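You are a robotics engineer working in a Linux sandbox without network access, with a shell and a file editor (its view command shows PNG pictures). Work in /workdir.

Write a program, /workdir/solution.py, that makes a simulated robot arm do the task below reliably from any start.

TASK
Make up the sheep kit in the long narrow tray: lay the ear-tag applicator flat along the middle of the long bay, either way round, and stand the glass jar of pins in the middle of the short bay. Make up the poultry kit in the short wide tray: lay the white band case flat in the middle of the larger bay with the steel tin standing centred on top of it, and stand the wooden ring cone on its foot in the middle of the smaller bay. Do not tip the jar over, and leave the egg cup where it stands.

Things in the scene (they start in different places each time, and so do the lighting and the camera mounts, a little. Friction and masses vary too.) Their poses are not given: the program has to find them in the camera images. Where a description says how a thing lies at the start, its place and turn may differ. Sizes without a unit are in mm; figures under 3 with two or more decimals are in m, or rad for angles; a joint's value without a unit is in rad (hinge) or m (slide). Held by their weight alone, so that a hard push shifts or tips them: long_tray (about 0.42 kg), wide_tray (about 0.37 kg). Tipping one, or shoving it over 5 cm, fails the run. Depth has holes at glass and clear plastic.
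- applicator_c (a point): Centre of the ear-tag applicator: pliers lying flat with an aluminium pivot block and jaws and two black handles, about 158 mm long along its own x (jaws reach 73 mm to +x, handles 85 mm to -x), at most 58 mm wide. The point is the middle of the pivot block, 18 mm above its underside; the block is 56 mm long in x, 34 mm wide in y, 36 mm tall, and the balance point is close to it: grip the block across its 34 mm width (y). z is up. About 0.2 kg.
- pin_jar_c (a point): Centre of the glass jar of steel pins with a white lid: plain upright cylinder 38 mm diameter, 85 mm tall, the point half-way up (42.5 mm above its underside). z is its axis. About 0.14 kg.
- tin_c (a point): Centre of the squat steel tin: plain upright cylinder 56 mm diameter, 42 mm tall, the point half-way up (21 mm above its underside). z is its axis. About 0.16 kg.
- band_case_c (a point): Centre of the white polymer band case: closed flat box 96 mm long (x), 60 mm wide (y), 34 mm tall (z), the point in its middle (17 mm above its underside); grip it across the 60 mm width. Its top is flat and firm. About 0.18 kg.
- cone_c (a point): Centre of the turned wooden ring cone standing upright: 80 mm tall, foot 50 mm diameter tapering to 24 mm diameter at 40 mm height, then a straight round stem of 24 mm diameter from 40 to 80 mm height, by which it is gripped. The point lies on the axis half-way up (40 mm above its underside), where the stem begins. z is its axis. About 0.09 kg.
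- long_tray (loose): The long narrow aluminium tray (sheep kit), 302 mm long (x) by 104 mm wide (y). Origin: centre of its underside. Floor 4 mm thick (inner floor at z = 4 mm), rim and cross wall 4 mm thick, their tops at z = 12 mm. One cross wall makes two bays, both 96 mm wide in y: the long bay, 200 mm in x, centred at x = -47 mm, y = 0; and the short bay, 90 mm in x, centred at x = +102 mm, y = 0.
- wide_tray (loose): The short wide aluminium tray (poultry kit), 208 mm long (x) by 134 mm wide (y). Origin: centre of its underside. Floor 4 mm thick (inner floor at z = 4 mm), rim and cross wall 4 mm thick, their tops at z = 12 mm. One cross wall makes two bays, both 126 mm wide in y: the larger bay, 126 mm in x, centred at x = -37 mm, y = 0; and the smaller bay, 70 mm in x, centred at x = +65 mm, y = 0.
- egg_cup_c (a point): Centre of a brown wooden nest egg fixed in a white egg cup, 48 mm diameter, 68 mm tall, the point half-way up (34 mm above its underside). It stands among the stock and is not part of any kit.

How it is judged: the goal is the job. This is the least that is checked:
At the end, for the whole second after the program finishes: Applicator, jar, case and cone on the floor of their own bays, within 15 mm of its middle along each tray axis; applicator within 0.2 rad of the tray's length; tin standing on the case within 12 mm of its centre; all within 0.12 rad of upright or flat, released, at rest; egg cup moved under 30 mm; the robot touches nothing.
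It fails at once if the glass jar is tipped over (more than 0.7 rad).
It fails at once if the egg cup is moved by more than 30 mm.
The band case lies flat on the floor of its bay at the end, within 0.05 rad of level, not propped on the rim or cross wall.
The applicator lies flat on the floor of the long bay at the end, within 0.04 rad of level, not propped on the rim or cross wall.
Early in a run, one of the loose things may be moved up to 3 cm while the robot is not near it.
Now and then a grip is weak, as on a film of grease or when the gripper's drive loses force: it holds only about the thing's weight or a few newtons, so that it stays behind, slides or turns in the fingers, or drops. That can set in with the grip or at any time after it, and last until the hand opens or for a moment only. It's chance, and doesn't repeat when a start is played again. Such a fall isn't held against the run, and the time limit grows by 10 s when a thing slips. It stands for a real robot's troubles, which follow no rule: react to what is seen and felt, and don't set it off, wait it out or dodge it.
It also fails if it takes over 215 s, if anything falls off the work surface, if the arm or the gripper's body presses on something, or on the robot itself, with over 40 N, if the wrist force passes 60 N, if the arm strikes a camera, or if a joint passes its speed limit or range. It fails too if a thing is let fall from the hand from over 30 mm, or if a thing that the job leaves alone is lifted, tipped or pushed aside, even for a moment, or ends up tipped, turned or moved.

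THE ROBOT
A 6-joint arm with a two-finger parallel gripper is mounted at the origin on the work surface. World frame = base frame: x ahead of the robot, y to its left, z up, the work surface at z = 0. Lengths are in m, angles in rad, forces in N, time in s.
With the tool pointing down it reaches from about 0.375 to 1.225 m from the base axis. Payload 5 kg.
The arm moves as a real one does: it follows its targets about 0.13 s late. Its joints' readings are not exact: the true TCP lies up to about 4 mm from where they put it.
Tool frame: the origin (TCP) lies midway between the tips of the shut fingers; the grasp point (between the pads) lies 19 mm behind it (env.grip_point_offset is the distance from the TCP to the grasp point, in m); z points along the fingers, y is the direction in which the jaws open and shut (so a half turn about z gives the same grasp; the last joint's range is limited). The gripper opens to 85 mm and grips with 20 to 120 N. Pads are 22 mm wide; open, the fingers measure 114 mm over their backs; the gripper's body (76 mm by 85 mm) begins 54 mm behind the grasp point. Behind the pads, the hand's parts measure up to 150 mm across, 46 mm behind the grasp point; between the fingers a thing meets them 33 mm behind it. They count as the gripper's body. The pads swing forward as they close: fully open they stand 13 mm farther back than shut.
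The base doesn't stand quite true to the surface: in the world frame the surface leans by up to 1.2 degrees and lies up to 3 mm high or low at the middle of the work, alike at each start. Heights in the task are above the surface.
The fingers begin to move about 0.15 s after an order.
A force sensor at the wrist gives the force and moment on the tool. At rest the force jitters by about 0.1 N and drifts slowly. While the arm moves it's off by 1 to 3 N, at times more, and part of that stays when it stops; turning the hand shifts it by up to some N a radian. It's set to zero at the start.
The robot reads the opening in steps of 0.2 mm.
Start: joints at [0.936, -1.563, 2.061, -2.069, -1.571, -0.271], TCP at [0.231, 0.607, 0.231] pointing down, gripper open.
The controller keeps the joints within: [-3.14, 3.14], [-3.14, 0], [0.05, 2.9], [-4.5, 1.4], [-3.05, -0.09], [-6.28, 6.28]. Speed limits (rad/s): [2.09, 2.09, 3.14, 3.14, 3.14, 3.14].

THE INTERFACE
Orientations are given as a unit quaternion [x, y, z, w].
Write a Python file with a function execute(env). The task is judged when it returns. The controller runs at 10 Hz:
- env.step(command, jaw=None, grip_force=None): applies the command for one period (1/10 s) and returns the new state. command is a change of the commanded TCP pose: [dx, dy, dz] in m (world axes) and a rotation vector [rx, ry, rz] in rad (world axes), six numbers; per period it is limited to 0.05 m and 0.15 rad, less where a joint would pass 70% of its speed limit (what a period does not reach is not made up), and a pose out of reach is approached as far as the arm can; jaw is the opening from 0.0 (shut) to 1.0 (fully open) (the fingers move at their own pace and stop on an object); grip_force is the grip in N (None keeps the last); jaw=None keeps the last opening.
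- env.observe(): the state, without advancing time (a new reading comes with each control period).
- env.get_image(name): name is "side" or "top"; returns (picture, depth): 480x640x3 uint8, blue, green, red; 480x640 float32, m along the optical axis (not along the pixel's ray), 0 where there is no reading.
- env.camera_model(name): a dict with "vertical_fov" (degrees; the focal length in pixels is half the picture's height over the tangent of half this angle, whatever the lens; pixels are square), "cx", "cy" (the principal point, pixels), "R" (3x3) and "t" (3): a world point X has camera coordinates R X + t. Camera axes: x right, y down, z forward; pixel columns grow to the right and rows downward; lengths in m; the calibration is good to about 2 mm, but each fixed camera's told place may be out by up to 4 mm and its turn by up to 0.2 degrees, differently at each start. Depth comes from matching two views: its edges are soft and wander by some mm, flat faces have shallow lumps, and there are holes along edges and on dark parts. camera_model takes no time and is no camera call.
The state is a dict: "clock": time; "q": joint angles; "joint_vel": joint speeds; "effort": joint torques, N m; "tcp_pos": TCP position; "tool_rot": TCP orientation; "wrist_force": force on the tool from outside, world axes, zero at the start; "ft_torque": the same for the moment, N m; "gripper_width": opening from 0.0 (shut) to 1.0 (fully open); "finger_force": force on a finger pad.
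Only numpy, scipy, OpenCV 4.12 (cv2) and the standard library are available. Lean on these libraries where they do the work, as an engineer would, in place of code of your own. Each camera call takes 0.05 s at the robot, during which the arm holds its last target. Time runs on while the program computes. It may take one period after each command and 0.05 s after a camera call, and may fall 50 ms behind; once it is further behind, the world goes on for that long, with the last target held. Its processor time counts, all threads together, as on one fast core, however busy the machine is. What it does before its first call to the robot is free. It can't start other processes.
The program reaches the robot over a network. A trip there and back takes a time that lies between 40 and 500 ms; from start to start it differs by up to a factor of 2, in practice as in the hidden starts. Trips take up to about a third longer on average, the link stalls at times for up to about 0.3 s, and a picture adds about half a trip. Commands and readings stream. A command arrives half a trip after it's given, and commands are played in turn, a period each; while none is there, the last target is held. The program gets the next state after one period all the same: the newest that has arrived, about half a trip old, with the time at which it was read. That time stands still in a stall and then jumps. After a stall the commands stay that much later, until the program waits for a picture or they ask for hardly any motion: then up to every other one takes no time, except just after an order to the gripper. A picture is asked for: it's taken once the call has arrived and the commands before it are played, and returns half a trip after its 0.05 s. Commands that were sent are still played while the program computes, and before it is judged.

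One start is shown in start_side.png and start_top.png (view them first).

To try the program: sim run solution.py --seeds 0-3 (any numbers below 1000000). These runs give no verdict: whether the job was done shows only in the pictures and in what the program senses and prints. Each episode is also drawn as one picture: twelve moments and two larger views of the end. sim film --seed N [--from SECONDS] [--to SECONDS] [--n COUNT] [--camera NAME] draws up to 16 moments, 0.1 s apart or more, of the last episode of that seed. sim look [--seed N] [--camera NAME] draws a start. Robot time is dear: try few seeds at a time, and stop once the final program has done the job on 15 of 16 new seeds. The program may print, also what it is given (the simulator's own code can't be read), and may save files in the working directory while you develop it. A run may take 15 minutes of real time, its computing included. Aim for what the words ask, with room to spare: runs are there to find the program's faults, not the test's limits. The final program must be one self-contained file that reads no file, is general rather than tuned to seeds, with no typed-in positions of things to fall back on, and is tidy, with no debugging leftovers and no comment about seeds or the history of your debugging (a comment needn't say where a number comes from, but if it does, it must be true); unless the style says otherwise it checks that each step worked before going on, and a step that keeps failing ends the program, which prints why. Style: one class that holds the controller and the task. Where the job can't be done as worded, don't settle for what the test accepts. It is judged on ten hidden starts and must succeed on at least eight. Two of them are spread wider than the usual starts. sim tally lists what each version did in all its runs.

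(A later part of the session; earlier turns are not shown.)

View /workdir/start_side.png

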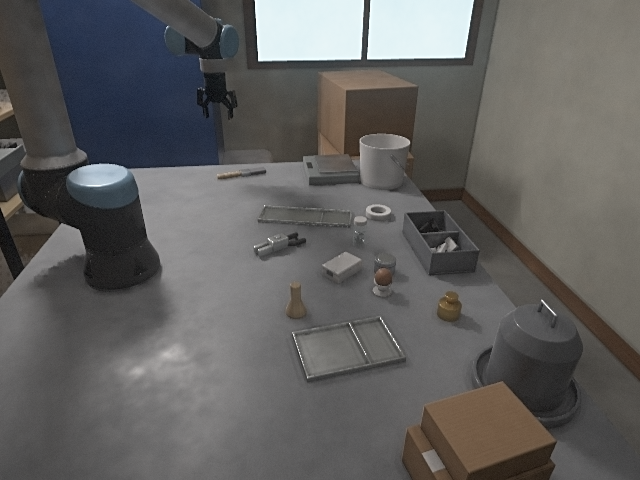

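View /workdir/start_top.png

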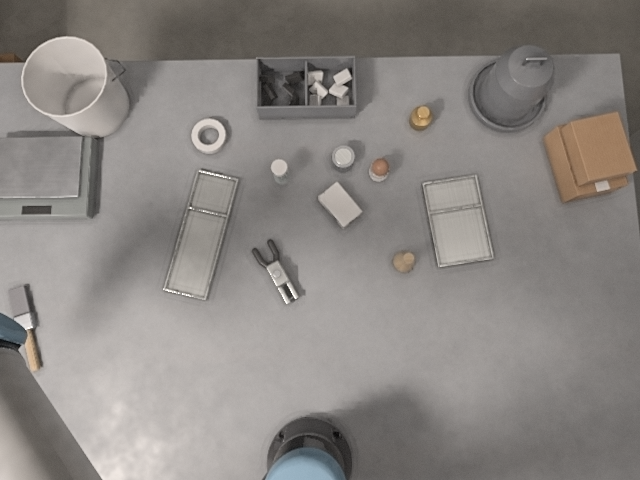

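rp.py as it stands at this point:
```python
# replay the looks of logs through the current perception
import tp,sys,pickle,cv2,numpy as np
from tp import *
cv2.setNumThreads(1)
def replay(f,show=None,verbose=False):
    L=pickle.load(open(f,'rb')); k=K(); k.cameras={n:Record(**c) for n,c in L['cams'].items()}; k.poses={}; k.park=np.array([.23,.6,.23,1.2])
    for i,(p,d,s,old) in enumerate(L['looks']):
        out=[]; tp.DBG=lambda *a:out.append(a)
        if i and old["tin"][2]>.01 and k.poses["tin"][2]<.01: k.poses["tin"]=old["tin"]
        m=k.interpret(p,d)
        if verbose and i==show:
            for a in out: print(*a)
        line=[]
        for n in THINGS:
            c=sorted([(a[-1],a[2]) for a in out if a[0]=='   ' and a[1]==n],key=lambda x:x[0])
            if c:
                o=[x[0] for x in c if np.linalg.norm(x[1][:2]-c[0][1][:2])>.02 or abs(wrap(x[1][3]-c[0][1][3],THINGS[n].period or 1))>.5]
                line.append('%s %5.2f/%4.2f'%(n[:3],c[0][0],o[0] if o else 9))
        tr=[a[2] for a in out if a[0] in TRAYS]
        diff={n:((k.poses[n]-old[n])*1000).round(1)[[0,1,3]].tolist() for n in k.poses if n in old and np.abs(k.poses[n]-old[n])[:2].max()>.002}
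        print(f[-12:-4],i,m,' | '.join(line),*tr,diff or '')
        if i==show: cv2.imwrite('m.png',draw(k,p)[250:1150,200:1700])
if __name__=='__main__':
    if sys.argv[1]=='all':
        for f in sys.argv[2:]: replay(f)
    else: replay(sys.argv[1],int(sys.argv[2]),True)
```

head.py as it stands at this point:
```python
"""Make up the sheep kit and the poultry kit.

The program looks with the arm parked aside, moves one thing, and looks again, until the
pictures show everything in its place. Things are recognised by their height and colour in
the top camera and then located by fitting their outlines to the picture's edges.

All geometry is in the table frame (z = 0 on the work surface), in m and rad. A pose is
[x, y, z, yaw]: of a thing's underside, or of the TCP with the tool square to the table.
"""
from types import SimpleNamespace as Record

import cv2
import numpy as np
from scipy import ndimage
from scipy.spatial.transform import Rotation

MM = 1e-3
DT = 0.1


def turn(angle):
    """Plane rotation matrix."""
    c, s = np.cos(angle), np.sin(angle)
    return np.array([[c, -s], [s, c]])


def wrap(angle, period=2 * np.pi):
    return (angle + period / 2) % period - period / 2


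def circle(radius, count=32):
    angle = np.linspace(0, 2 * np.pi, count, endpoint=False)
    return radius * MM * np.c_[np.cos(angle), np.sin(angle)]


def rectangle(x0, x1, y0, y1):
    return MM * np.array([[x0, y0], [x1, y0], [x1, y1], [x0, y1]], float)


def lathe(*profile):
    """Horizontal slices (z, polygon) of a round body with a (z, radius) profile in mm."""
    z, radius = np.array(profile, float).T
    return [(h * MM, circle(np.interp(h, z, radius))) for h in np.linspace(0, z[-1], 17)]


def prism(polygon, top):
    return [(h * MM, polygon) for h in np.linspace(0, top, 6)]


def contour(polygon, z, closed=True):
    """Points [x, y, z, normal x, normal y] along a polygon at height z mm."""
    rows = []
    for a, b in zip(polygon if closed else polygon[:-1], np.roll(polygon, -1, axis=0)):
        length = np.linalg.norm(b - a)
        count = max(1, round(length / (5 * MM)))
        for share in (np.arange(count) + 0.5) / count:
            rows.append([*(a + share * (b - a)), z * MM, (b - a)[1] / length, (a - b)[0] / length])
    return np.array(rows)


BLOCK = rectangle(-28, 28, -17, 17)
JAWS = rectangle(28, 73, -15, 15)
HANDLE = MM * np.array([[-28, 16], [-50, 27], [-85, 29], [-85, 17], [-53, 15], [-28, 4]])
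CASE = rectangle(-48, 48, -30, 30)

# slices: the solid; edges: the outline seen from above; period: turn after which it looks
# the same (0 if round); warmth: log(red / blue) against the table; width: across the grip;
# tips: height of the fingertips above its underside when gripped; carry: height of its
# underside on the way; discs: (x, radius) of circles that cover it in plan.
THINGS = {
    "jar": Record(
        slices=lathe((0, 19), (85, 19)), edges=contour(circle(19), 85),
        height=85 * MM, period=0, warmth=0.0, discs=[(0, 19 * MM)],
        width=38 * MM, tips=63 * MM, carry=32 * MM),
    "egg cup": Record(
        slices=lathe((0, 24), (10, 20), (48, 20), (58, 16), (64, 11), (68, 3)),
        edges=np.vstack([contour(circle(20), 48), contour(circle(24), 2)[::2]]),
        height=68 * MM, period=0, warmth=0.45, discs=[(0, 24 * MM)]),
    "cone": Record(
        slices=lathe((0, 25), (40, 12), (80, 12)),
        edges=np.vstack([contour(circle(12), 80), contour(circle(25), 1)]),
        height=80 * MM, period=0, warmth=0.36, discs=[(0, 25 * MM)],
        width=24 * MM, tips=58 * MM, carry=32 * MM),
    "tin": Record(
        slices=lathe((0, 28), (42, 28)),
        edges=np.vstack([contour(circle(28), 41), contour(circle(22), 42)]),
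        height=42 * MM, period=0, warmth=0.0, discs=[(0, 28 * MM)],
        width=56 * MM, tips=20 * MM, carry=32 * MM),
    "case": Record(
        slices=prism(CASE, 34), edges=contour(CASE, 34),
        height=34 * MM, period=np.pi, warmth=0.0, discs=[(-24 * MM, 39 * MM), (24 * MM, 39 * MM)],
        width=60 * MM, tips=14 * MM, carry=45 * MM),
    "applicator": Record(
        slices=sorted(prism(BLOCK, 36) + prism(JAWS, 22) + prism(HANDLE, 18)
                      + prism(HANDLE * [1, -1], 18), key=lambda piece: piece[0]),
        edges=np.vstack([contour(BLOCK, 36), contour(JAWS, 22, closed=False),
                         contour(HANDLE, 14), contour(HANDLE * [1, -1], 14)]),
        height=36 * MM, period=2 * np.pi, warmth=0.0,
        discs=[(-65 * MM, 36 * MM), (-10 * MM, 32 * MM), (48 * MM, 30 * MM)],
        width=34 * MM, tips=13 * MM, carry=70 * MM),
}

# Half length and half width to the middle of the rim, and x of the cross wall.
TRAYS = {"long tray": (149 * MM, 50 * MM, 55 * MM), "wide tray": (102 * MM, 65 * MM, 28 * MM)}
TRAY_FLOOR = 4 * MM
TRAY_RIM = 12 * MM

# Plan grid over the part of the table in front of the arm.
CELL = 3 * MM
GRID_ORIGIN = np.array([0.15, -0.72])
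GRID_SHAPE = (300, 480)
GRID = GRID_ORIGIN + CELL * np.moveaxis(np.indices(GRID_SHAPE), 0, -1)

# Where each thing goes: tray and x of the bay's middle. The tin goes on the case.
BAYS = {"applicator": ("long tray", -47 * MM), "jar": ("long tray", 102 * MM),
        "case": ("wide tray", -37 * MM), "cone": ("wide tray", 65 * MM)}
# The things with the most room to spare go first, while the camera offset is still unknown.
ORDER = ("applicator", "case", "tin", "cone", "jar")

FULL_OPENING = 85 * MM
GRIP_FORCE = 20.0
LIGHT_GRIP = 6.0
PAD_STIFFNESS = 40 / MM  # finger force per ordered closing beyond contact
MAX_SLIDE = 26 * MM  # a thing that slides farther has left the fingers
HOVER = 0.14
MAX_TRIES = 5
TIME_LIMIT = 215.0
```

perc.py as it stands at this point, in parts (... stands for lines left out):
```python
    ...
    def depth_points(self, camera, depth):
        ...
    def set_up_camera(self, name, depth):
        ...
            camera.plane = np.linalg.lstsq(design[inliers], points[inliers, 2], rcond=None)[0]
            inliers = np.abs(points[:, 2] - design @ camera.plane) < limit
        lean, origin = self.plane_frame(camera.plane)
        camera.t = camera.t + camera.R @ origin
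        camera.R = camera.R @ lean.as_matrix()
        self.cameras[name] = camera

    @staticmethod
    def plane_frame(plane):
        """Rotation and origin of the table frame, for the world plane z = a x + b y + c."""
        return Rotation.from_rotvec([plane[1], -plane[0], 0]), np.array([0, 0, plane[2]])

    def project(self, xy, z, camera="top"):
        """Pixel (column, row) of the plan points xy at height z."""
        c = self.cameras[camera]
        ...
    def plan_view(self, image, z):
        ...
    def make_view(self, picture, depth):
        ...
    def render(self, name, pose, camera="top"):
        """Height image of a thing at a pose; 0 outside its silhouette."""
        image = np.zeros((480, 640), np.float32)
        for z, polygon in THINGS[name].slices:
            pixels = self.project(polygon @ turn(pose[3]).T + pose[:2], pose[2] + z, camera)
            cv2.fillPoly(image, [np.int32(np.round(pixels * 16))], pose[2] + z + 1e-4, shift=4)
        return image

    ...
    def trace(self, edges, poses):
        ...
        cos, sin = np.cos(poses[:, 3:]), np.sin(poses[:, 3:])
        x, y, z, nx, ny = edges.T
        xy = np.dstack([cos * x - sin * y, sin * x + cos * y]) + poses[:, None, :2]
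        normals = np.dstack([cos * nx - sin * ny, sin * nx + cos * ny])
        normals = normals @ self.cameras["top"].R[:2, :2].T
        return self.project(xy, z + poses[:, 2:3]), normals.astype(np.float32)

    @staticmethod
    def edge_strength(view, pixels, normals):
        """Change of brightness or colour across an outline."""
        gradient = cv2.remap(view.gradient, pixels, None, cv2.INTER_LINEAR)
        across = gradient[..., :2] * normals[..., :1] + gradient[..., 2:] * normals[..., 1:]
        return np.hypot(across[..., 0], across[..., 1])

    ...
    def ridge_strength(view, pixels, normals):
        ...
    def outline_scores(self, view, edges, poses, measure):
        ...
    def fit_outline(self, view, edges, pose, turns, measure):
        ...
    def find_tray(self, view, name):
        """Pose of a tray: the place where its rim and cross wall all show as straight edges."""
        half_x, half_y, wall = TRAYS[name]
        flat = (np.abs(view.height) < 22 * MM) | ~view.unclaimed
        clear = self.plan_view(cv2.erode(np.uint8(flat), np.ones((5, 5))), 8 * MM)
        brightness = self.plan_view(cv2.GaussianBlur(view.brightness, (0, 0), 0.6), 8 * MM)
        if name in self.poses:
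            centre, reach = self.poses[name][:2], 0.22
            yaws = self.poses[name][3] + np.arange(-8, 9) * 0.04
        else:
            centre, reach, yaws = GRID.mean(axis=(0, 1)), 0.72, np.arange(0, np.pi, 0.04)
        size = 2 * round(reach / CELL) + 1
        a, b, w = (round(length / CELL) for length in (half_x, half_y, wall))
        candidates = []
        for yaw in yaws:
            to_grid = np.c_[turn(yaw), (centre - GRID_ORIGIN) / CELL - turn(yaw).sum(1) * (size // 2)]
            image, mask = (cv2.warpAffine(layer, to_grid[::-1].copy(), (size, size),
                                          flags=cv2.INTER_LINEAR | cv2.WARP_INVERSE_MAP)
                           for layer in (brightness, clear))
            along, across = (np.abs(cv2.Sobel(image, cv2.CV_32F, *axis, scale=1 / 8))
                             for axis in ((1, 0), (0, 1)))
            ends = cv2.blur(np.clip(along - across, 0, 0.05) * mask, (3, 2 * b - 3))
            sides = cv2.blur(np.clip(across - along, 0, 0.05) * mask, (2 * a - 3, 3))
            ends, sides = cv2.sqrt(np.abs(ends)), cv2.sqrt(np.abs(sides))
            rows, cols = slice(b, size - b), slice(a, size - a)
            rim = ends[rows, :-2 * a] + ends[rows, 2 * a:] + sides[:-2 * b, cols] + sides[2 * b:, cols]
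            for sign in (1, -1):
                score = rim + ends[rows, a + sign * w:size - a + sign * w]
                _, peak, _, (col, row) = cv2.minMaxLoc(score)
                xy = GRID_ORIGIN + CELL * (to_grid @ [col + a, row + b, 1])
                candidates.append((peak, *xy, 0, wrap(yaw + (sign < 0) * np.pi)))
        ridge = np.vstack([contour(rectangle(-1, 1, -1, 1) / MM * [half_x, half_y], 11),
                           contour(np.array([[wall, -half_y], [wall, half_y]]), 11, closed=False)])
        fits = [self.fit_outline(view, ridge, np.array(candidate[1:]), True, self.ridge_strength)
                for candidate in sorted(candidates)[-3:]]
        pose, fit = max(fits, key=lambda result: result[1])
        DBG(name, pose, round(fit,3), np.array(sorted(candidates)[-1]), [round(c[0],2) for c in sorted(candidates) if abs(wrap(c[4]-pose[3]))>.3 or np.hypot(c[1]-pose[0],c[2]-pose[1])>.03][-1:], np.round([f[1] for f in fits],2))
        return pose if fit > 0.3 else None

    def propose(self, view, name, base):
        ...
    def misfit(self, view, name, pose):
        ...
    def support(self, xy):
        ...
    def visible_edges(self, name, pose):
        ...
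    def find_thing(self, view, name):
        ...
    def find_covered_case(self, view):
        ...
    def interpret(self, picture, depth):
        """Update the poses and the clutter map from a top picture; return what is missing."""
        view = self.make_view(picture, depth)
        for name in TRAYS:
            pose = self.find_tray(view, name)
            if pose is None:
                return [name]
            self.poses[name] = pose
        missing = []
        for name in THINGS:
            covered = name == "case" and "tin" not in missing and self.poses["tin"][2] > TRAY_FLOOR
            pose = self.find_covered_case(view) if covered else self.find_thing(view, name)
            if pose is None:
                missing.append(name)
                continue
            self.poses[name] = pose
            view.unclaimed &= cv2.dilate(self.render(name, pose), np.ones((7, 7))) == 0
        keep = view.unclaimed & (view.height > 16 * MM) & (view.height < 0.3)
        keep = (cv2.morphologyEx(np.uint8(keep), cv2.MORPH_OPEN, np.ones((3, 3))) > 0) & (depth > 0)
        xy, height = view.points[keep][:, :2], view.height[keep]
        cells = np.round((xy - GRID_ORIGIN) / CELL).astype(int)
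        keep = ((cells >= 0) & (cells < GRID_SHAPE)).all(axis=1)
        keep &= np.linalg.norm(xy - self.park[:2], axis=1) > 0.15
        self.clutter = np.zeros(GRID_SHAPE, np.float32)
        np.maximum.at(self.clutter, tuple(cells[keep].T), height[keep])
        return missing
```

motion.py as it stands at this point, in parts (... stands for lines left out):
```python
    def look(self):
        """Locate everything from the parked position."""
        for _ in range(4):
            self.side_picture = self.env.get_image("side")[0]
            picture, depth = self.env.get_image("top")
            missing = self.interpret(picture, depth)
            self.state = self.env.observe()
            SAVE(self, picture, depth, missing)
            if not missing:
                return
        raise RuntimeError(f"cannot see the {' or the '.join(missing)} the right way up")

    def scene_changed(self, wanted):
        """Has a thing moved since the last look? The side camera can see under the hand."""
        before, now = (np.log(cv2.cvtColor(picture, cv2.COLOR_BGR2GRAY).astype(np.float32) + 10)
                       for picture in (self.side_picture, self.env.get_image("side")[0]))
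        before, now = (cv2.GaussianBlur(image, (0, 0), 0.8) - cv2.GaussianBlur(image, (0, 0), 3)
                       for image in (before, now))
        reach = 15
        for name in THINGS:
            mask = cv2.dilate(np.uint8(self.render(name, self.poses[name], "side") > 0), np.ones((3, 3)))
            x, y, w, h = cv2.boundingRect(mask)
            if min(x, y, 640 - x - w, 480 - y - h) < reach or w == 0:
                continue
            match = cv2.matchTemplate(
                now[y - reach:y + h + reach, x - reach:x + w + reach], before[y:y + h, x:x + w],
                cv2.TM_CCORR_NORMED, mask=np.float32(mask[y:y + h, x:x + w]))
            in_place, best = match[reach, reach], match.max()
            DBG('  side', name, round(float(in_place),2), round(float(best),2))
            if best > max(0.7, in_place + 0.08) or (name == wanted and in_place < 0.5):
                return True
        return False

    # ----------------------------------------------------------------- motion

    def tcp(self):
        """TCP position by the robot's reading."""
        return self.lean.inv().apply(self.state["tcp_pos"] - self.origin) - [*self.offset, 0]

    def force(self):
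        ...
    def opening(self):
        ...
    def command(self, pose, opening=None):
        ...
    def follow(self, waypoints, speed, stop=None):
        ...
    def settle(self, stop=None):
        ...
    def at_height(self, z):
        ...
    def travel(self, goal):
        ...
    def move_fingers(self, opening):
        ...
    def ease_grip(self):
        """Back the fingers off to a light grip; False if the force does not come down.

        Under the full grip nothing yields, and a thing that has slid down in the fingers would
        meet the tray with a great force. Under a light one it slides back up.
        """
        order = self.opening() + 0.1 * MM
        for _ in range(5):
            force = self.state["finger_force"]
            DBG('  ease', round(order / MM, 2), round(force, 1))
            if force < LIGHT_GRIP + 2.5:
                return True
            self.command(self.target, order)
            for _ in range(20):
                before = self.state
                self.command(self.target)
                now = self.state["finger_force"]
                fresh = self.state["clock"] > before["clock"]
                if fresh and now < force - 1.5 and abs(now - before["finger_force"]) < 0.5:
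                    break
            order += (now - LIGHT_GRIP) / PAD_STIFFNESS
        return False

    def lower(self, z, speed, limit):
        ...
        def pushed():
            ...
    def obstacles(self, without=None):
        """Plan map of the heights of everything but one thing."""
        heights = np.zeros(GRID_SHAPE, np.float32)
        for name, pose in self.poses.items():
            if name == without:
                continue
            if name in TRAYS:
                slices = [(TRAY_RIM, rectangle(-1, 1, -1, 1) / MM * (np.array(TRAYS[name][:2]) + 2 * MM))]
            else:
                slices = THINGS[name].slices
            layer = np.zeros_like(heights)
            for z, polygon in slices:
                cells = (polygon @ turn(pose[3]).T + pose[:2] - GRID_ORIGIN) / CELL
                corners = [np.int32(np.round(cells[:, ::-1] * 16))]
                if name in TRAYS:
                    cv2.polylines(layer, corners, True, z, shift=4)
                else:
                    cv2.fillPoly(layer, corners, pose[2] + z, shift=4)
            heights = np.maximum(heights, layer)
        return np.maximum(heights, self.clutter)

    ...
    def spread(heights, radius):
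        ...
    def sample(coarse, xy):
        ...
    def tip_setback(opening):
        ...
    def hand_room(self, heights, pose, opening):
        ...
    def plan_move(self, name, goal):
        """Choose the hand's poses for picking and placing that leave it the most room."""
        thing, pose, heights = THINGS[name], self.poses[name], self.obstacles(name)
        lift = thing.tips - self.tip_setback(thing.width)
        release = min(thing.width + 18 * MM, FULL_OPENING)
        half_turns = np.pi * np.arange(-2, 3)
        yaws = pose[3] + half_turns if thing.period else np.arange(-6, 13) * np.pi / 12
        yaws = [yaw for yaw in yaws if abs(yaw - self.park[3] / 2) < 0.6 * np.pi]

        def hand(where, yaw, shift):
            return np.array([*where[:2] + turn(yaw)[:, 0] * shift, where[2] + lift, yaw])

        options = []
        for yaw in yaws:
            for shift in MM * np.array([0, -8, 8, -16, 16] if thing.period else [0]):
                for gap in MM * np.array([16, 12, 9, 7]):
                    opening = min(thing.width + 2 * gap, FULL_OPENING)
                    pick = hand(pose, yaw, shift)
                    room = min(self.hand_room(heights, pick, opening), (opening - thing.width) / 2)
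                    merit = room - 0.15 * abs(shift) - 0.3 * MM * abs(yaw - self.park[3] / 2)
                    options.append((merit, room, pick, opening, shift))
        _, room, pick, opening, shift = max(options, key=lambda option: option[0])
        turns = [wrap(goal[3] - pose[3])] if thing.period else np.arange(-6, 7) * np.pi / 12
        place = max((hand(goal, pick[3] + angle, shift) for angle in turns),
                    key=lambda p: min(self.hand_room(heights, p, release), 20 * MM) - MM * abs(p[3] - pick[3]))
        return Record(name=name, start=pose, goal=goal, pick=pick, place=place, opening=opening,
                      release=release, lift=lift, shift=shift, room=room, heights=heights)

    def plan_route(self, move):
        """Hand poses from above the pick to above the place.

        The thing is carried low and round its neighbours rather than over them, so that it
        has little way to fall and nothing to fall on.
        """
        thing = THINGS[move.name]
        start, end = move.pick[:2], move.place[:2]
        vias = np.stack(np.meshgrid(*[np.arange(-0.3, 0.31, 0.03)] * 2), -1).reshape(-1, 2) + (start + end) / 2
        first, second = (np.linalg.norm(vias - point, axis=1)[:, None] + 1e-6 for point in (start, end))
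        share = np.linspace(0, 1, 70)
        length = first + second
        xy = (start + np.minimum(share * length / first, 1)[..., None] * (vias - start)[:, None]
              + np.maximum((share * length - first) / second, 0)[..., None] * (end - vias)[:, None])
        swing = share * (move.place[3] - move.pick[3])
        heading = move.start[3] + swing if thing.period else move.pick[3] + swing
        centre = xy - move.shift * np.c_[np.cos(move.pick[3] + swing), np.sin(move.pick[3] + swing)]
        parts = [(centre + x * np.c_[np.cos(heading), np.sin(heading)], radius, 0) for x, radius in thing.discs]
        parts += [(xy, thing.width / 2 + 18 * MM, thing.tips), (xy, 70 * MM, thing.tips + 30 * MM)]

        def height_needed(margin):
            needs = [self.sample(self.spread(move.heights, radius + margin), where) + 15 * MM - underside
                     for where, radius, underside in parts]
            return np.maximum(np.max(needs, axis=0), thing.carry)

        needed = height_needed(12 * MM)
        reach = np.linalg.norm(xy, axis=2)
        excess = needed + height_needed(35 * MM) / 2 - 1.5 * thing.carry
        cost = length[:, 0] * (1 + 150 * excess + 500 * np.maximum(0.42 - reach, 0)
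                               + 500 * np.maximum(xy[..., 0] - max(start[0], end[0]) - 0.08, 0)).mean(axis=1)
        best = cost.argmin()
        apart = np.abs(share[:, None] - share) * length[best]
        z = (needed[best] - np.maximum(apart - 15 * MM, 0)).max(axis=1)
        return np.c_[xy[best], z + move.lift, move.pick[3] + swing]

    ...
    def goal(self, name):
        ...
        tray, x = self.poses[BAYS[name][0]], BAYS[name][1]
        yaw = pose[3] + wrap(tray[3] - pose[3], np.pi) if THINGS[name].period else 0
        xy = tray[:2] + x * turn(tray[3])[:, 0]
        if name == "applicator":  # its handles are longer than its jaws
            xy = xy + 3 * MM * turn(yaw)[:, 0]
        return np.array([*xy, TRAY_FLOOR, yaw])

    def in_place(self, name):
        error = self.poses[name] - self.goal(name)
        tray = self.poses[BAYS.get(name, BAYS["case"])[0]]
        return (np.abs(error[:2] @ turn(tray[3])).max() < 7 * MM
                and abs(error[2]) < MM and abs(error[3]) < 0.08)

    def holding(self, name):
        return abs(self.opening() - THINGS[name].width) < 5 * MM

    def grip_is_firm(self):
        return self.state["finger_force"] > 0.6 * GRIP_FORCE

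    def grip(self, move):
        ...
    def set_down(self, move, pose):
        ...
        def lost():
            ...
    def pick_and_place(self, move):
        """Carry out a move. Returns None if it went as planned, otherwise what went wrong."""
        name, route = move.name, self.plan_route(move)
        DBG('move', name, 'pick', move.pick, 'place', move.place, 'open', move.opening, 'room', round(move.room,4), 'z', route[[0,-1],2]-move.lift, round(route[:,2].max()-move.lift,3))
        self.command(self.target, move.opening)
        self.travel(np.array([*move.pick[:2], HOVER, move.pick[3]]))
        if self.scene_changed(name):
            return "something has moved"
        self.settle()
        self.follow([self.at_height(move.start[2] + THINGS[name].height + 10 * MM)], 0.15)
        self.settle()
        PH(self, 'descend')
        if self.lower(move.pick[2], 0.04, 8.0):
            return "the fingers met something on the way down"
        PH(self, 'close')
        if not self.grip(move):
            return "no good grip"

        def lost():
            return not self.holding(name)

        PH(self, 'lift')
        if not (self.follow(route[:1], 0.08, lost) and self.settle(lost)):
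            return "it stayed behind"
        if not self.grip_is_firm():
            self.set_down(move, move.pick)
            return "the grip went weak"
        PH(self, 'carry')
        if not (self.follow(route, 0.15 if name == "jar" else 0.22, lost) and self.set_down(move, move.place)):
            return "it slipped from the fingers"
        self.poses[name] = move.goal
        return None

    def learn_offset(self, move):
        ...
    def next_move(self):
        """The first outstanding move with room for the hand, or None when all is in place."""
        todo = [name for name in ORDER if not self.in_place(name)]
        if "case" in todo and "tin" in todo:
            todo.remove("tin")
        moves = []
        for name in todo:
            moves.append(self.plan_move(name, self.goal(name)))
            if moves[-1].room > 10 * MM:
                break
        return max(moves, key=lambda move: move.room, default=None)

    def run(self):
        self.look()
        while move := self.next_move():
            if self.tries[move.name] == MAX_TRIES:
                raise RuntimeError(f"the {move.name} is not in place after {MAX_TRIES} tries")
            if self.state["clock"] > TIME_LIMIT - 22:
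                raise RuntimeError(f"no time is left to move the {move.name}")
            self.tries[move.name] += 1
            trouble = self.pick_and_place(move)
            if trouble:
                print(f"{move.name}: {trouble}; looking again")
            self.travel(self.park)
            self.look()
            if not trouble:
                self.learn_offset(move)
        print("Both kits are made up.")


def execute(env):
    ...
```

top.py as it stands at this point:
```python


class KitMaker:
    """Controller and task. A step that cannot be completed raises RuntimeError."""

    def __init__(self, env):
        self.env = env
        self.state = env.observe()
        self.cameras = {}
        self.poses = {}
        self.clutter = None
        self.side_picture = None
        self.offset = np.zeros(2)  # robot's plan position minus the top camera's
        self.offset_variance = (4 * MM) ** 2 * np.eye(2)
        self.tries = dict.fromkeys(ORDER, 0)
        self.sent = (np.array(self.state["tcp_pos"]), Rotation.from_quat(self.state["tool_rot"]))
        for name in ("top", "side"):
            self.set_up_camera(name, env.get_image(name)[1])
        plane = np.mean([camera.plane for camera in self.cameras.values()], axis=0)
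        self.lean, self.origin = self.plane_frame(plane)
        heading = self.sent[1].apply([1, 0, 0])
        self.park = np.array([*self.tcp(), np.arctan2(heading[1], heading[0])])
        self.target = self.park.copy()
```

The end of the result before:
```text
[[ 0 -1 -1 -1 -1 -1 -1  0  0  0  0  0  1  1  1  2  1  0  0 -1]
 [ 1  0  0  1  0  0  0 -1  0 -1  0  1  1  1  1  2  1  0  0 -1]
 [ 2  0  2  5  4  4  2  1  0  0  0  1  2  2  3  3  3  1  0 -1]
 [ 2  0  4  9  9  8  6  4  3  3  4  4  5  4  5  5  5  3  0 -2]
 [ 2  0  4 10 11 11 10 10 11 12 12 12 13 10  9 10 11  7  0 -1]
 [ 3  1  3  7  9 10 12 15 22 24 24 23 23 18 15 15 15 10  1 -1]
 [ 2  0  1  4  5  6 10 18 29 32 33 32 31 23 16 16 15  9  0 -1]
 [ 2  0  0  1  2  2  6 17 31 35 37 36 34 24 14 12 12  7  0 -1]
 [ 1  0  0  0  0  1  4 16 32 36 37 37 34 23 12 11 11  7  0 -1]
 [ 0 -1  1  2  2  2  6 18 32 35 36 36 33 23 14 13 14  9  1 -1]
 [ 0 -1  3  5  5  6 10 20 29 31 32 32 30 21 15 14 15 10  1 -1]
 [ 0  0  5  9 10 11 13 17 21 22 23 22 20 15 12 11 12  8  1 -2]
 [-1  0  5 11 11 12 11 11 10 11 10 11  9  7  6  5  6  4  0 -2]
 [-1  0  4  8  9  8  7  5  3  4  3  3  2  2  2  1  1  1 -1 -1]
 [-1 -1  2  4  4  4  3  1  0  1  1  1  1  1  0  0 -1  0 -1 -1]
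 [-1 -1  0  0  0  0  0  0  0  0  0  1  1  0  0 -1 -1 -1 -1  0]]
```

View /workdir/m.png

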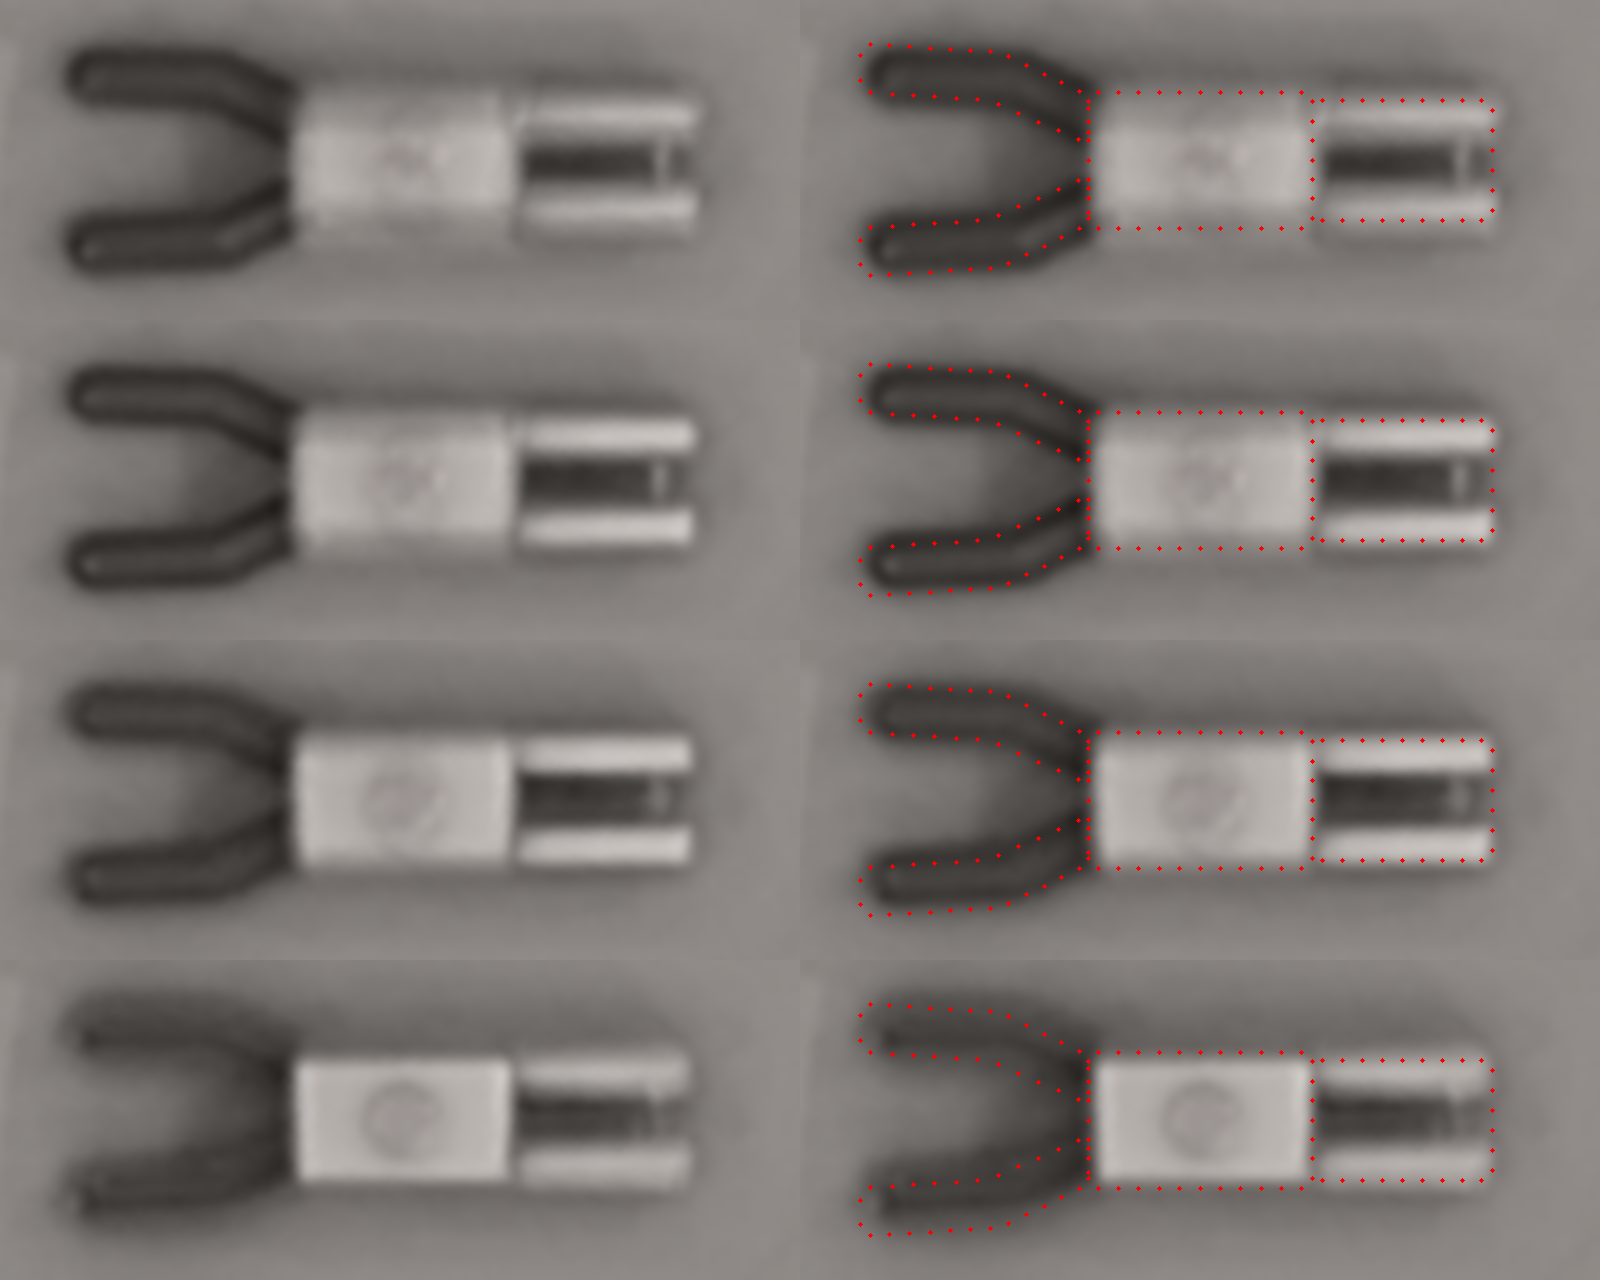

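```bash
cd /workdir; python3 - <<'E'
def R(a,b):
    global s
    assert a in s,a
    s=s.replace(a,b)
s=open('head.py').read()
R("JAWS = rectangle(28, 73, -15, 15)","JAW = rectangle(30, 73, 6, 15.5)")
R("[[-28, 16], [-50, 27], [-85, 29], [-85, 17], [-53, 15], [-28, 4]]","[[-28, 17], [-42, 26.5], [-80, 28.5], [-84, 21.5], [-80, 14.5], [-46, 13], [-28, 5]]")
i=s.index("        slices=sorted(prism(BLOCK"); j=s.index("        height=36 * MM")
s=s[:i]+'''        slices=sorted(prism(BLOCK, 36) + prism(JAW, 24) + prism(JAW * MIRROR, 24)
                      + prism(HANDLE, 18) + prism(HANDLE * MIRROR, 18), key=lambda piece: piece[0]),
        edges=np.vstack([contour(rectangle(-27, 27, -16, 16), 36),
                         contour(JAW, 24), contour(JAW * MIRROR, 24),
                         contour(HANDLE, 14, closed=False), contour(HANDLE * MIRROR, 14, closed=False)]),
'''+s[j:]
R("CASE = rect","MIRROR = np.array([1, -1])\nCASE = rect")
R("PAD_STIFFNESS = 40","PAD_STIFFNESS = 35")
R("MAX_TRIES = 5","MAX_TRIES = 6")
R("TIME_LIMIT = 215.0\n","TIME_LIMIT = 215.0\nSLIP_ALLOWANCE = 10.0\nEARLY = 30.0  # until then, expect that a thing far from the hand may still be moved\n")
open('head.py','w').write(s)

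s=open('perc.py').read()
R('''        """Height image of a thing at a pose; 0 outside its silhouette."""
        image = np.zeros((480, 640), np.float32)
        for z, polygon in THINGS[name].slices:
            pixels = self.project(polygon @ turn(pose[3]).T + pose[:2], pose[2] + z, camera)
            cv2.fillPoly(image, [np.int32(np.round(pixels * 16))], pose[2] + z + 1e-4, shift=4)
        return image
''','''        """Height image of a thing at a pose, as a camera sees it or in "plan"; 0 around it."""
        image = np.zeros(GRID_SHAPE if camera == "plan" else (480, 640), np.float32)
        for z, polygon in SLICES[name]:
            xy = polygon @ turn(pose[3]).T + pose[:2]
            if camera == "plan":
                pixels = (xy - GRID_ORIGIN)[:, ::-1] / CELL
            else:
                pixels = self.project(xy, pose[2] + z, camera)
            cv2.fillPoly(image, [np.int32(np.round(pixels * 16))], pose[2] + z + 1e-4, shift=4)
        return image
''')
R('''                missing.append(name)
                continue
''','''                if name in ORDER:  # an egg cup that is not recognised counts as clutter
                    missing.append(name)
                continue
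''')
R("contour(rectangle(-1, 1, -1, 1) / MM * [half_x, half_y], 11)","contour(SQUARE * [half_x, half_y], 11)")
open('perc.py','w').write(s)
s=open('head.py').read()
R('''TRAY_RIM = 12 * MM
''','''TRAY_RIM = 12 * MM
SQUARE = np.array([[-1, -1], [1, -1], [1, 1], [-1, 1]])


def tray_walls(half_x, half_y, wall):
    """Slices for the tops of a tray's rim and cross wall."""
    return ([(TRAY_RIM, SQUARE * [half_x, 2 * MM] + [0, y]) for y in (-half_y, half_y)]
            + [(TRAY_RIM, SQUARE * [2 * MM, half_y] + [x, 0]) for x in (-half_x, wall, half_x)])


SLICES = {name: thing.slices for name, thing in THINGS.items()}
SLICES.update({name: tray_walls(*size) for name, size in TRAYS.items()})
''')
open('head.py','w').write(s)

s=open('motion.py').read()
i=s.index("    def scene_changed"); j=s.index("    # ----------------------------------------------------------------- motion")
s=s[:i]+'''    def moved(self, names, must_show=None):
        """Which of these has moved since the last look, if any. The side camera sees under the hand."""
        before, now = (np.log(cv2.cvtColor(picture, cv2.COLOR_BGR2GRAY).astype(np.float32) + 10)
                       for picture in (self.side_picture, self.env.get_image("side")[0]))
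        reach = 15
        before, now = (np.pad(cv2.GaussianBlur(image, (0, 0), 0.8) - cv2.GaussianBlur(image, (0, 0), 3), reach)
                       for image in (before, now))
        for name in names:
            mask = np.pad(cv2.dilate(self.render(name, self.poses[name], "side"), np.ones((3, 3))) > 0, reach)
            x, y, w, h = cv2.boundingRect(np.uint8(mask))
            if w == 0:
                continue
            match = cv2.matchTemplate(
                now[y - reach:y + h + reach, x - reach:x + w + reach], before[y:y + h, x:x + w],
                cv2.TM_CCORR_NORMED, mask=np.float32(mask[y:y + h, x:x + w]))
            in_place, best = match[reach, reach], match.max()
            DBG('  side', name, round(float(in_place),2), round(float(best),2), name == must_show)
            if best > max(0.6, in_place + 0.08) or (name == must_show and in_place < 0.4):
                return name
        return None

'''+s[j:]
i=s.index("        heights = np.zeros(GRID_SHAPE"); j=s.index("    @staticmethod\n    def spread")
s=s[:i]+'''        return np.max([self.clutter] + [self.render(name, pose, "plan")
                                        for name, pose in self.poses.items() if name != without], axis=0)

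'''+s[j:]
R('''            self.state = self.env.observe()
''','''            self.state = self.env.observe()
            self.early = self.state["clock"] < EARLY
''')
R("self.opening() + 0.1 * MM","self.opening() + 0.28 * MM")
R("LIGHT_GRIP + 2.5","LIGHT_GRIP + 3.5")
R("[16, 12, 9, 7]","[20, 16, 12, 9, 7]")
R('''        return Record(name=name, start''','''        underneath = max(self.sample(self.spread(heights, radius), goal[:2] + x * turn(goal[3])[:, 0])
                         for x, radius in thing.discs)
        if underneath > goal[2] + 20 * MM:  # its place is taken, so anything else goes first
            room = min(room, MM)
        return Record(name=name, start''')
R('''        needed = height_needed(12 * MM)
''','''        needed = height_needed(40 * MM if self.early else 12 * MM)
''')
R("height_needed(35 * MM) / 2","height_needed(45 * MM) / 2")
R('''        parts += [(xy''','''        low = thing.carry
        if np.linalg.norm(end - start) < 30 * MM:  # only a correction
            low = min(low, move.goal[2] + MAX_SLIDE + 2 * MM)
        parts += [(xy''')
R("np.max(needs, axis=0), thing.carry)","np.max(needs, axis=0), low)")
R("1.5 * thing.carry","1.5 * low")
i=s.index("    def in_place"); j=s.index("    def holding")
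s=s[:i]+'''    def in_place(self, name):
        """Once a thing has been accepted, it takes a little more to reject it."""
        error = self.poses[name] - self.goal(name)
        distance, angle = (9.5 * MM, 0.12) if name in self.done else (7 * MM, 0.08)
        return np.linalg.norm(error[:3]) < distance and abs(error[3]) < angle

'''+s[j:]
R('''        if self.scene_changed(name):
            return "something has moved"
        self.settle()
        self.follow([self.at_height(move.start[2] + THINGS[name].height + 10 * MM)], 0.15)
        self.settle()
''','''        self.settle()
        self.follow([self.at_height(move.start[2] + THINGS[name].height + 20 * MM)], 0.15)
        if culprit := self.moved(self.poses if self.early else [name], name if self.tries[name] == 1 else None):
            return f"the {culprit} has moved"
        self.settle()
''')
R('''        if not (self.follow(route, 0.15 if name == "jar" else 0.22, lost) and self.set_down(move, move.place)):
            return "it slipped from the fingers"
''','''        speed = 0.15 if name == "jar" else 0.22
        if not self.follow(route, speed, lost):
            return SLIPPED
        if self.early and name in BAYS:
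            if not self.follow([move.place + [0, 0, MAX_SLIDE, 0]], 0.06, lost):
                return SLIPPED
            if self.moved([BAYS[name][0]]):
                if self.follow(route[::-1], speed, lost) and self.set_down(move, move.pick):
                    return "its tray has moved"
                return SLIPPED
        if not self.set_down(move, move.place):
            return SLIPPED
''')
R('return "it stayed behind"','return SLIPPED')
R('''        todo = [name for name in ORDER if not self.in_place(name)]
''','''        self.done = [name for name in ORDER if self.in_place(name)]
        todo = [name for name in ORDER if name not in self.done]
''')
R('''            if self.state["clock"] > TIME_LIMIT - 22:''','''            if move.room < MM:
                raise RuntimeError(f"there is no room for the fingers beside the {move.name}")
            if self.state["clock"] > deadline - 20:''')
R('''        self.look()
        while''','''        deadline = TIME_LIMIT
        self.look()
        while''')
R('''looking again")
''','''looking again")
            if trouble == SLIPPED:
                deadline += SLIP_ALLOWANCE
''')
open('motion.py','w').write(s)
s=open('top.py').read()
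R("        self.side_picture = None\n","        self.side_picture = None\n        self.early = True\n        self.done = []\n")
open('top.py','w').write(s)
s=open('head.py').read()
s+='SLIPPED = "it slipped from the fingers"\n'
open('head.py','w').write(s)
E
export OPENBLAS_NUM_THREADS=1; python3 rp.py all logs/22381235.pkl logs/22377074.pkl logs/22385493.pkl;  python3 tp.py | grep -E "^(rep|\[|    app)" | grep -vE "cost (0\.[4-9]|1)" | cut -c1-80,190-
```

```text
22381235 0 [] jar -0.09/9.00 | egg -0.03/0.34 | con -0.06/9.00 | tin  0.02/0.38 | cas -0.13/0.72 | app -0.13/0.04 0.64 0.524 
22381235 1 [] jar -0.26/9.00 | egg -0.27/0.42 | con -0.17/9.00 | tin -0.07/0.54 | cas -0.28/0.37 | app  0.01/0.17 0.655 0.51 {'applicator': [-2.1, 4.3, 104.0]}
22381235 2 [] jar -0.34/9.00 | egg -0.30/0.34 | con -0.23/9.00 | tin -0.26/0.43 | cas  0.13/0.41 | app -0.25/-0.02 0.656 0.543 
22381235 3 [] jar -0.35/0.29 | egg -0.30/0.34 | con -0.29/9.00 | tin -0.10/0.54 | cas -0.02/9.00 | app -0.22/0.02 0.651 0.541 
22381235 4 [] jar -0.34/0.20 | egg -0.21/0.37 | con -0.19/9.00 | tin -0.08/0.45 | cas -0.02/9.00 | app -0.26/-0.02 0.651 0.539 
22381235 5 [] jar -0.34/0.31 | egg -0.28/0.64 | con  0.06/9.00 | tin -0.20/0.46 | cas -0.02/9.00 | app -0.29/-0.03 0.654 0.575 
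22381235 6 [] jar -0.35/0.28 | egg -0.24/0.49 | con -0.17/9.00 | tin -0.14/0.46 | cas -0.01/9.00 | app -0.28/-0.05 0.652 0.577 
22381235 7 [] jar -0.01/0.17 | egg -0.24/0.54 | con -0.18/9.00 | tin -0.03/0.45 | cas -0.02/9.00 | app -0.28/-0.06 0.634 0.575 
22377074 0 [] jar  0.02/9.00 | egg -0.01/0.52 | con  0.04/9.00 | tin -0.06/0.49 | cas -0.14/0.55 | app  0.00/0.24 0.494 0.599 {'applicator': [-3.0, -0.4, 25.3]}
22377074 1 [] jar -0.21/9.00 | egg -0.14/0.39 | con -0.12/9.00 | tin -0.24/0.38 | cas -0.34/0.51 | app -0.08/0.18 0.509 0.591 {'applicator': [-0.8, -3.6, -57.9]}
22377074 2 [] jar -0.15/9.00 | egg -0.15/0.55 | con -0.05/9.00 | tin -0.27/0.50 | cas -0.34/0.40 | app -0.27/0.01 0.514 0.594 {'applicator': [-0.6, -3.6, -40.5]}
22377074 3 [] jar -0.18/9.00 | egg -0.14/0.47 | con -0.09/9.00 | tin -0.21/0.45 | cas  0.01/0.61 | app -0.29/-0.02 0.515 0.596 {'applicator': [-0.6, -3.6, -40.5]}
22377074 4 [] jar -0.21/0.56 | egg -0.17/0.38 | con -0.11/9.00 | tin -0.06/0.47 | cas -0.01/9.00 | app -0.31/-0.02 0.517 0.598 {'applicator': [-0.4, -3.6, -40.5]}
22377074 5 [] jar -0.16/0.62 | egg -0.19/0.47 | con  0.19/9.00 | tin  0.03/0.46 | cas -0.01/9.00 | app -0.28/0.01 0.515 0.623 {'applicator': [-0.4, -3.6, -40.5]}
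22377074 6 [] jar -0.01/0.58 | egg -0.19/0.42 | con -0.06/9.00 | tin -0.01/0.47 | cas -0.01/9.00 | app -0.23/0.03 0.535 0.62 {'applicator': [-0.4, -3.6, -40.5]}
22385493 0 [] jar -0.14/9.00 | egg -0.01/0.56 | con  0.11/9.00 | tin -0.10/0.45 | cas -0.18/0.68 | app -0.02/0.20 0.442 0.755 
22385493 1 [] jar -0.19/9.00 | egg -0.19/0.61 | con -0.11/9.00 | tin -0.23/0.52 | cas -0.38/0.55 | app -0.18/0.05 0.441 0.757 
22385493 2 [] jar -0.37/9.00 | egg -0.15/0.44 | con  0.03/9.00 | tin -0.30/0.47 | cas -0.32/0.56 | app -0.19/0.03 0.443 0.768 
22385493 3 [] jar -0.34/9.00 | egg -0.22/0.55 | con -0.11/9.00 | tin -0.30/0.42 | cas -0.30/0.45 | app -0.07/0.09 0.439 0.766 
22385493 4 [] jar -0.35/9.00 | egg -0.23/0.44 | con -0.16/9.00 | tin -0.27/0.51 | cas -0.32/0.46 | app -0.27/-0.07 0.441 0.766 {'applicator': [2.2, -4.6, 84.8]}
22385493 5 [] jar -0.34/9.00 | egg -0.20/0.54 | con -0.09/9.00 | tin -0.29/0.47 | cas -0.34/0.45 | app -0.25/-0.02 0.442 0.766 {'applicator': [2.9, -0.5, 9.1]}
22385493 6 [] jar -0.05/9.00 | egg -0.14/0.46 | con -0.17/9.00 | tin -0.28/0.45 | cas -0.38/0.47 | app -0.28/-0.07 0.412 0.765 {'applicator': [2.6, -0.2, 13.3]}
22385493 7 [] jar -0.31/9.00 | egg -0.18/0.51 | con -0.14/9.00 | tin -0.24/0.44 | cas -0.19/0.44 | app -0.28/-0.05 0.41 0.81 {'applicator': [2.8, -2.0, 52.1]}
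22385493 8 [] jar -0.18/0.56 | egg -0.08/0.52 | con -0.11/9.00 | tin -0.23/0.46 | cas  0.00/9.00 | app -0.27/-0.02 0.41 0.804 {'applicator': [2.4, -1.6, 52.1]}
    applicator [0.5782 0.1754 0.     1.4323] fit 0.7 cost -0.04
    applicator [0.5784 0.1762 0.     4.5992] fit 0.51 cost 0.19
[] 3.161341428756714
rep 1.3426945209503174 {'long tray': [0.0, -0.0, 0.0], 'wide tray': [0.0, 0.2, -case': [0.0, 0.0, 0.0], 'applicator': [0.0, 0.0, 0.0]}
    applicator [0.543  0.0946 0.     0.2217] fit 0.65 cost -0.03
    applicator [0.5454 0.0942 0.     3.3054] fit 0.49 cost 0.19
[] 2.4192750453948975
rep 1.2269341945648193 {'long tray': [0.2, -0.0, 0.0], 'wide tray': [0.0, 0.2, 1case': [0.2, 0.0, 0.0], 'applicator': [0.0, 0.0, 0.0]}
    applicator [ 0.3742 -0.2166  0.      1.3744] fit 0.71 cost -0.04
    applicator [ 0.374  -0.2158  0.      4.5739] fit 0.52 cost 0.15
[] 2.288724422454834
rep 1.4642963409423828 {'long tray': [0.0, -0.0, 0.3], 'wide tray': [-0.0, -0.1,case': [-0.4, -0.4, 0.0], 'applicator': [0.0, 0.0, -7.2]}
    applicator [0.5712 0.0054 0.     1.59  ] fit 0.69 cost -0.05
    applicator [0.5708 0.0056 0.     4.7642] fit 0.49 cost 0.14
[] 2.6708462238311768
rep 1.8322553634643555 {'long tray': [-0.0, 0.2, 0.0], 'wide tray': [-0.2, 0.1, case': [0.0, -0.2, 0.0], 'applicator': [0.0, 0.0, 0.0]}
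    applicator [0.6088 0.2534 0.     2.6682] fit 0.49 cost 0.07
    applicator [0.6078 0.2548 0.     5.817 ] fit 0.68 cost -0.1
[] 3.124570608139038
rep 1.323913812637329 {'long tray': [0.2, -0.0, -0.0], 'wide tray': [-0.2, 0.1, ase': [0.0, 0.0, 0.0], 'applicator': [0.0, 0.0, 0.0]}
    applicator [ 0.464  -0.0538  0.      1.2696] fit 0.71 cost -0.12
    applicator [ 0.4646 -0.0532  0.      4.3389] fit 0.51 cost 0.06
[] 2.341141700744629
rep 1.346639633178711 {'long tray': [0.1, -0.2, -0.3], 'wide tray': [-0.2, -0.3,case': [0.0, 0.0, 0.0], 'applicator': [0.0, 0.0, 0.0]}
    applicator [ 0.4424 -0.119   0.      2.2658] fit 0.66 cost -0.14
    applicator [ 0.4436 -0.1198  0.      5.3496] fit 0.46 cost 0.04
[] 2.314903736114502
rep 1.1988246440887451 {'long tray': [0.1, -0.0, -0.0], 'wide tray': [0.3, 0.1, 'case': [0.0, 0.0, 0.0], 'applicator': [0.0, -0.2, -1.2]}
    applicator [0.5278 0.1702 0.     2.3707] fit 0.54 cost 0.01
    applicator [0.5278 0.1722 0.     5.5881] fit 0.7 cost -0.11
[] 2.5700976848602295
rep 1.5191245079040527 {'long tray': [0.2, -0.2, 0.3], 'wide tray': [-0.0, -0.0,'case': [0.0, 0.0, 0.0], 'applicator': [0.4, 0.0, 0.0]}
    applicator [ 0.4834 -0.1526  0.      0.9564] fit 0.49 cost 0.1
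    applicator [ 0.484  -0.1526  0.      4.1378] fit 0.68 cost -0.13
[] 2.4833357334136963
rep 1.3239593505859375 {'long tray': [0.1, 0.1, -0.0], 'wide tray': [-0.1, -0.2,case': [0.4, 0.0, -12.5], 'applicator': [0.0, -0.4, 0.0]}
    applicator [0.5372 0.1916 0.     2.1996] fit 0.51 cost 0.06
    applicator [0.5366 0.193  0.     5.3665] fit 0.68 cost -0.08
[] 2.1953561305999756
rep 1.2801859378814697 {'long tray': [0.0, 0.0, -0.3], 'wide tray': [0.1, -0.0, ase': [0.0, 0.0, 0.0], 'applicator': [0.0, 0.0, 0.0]}
```

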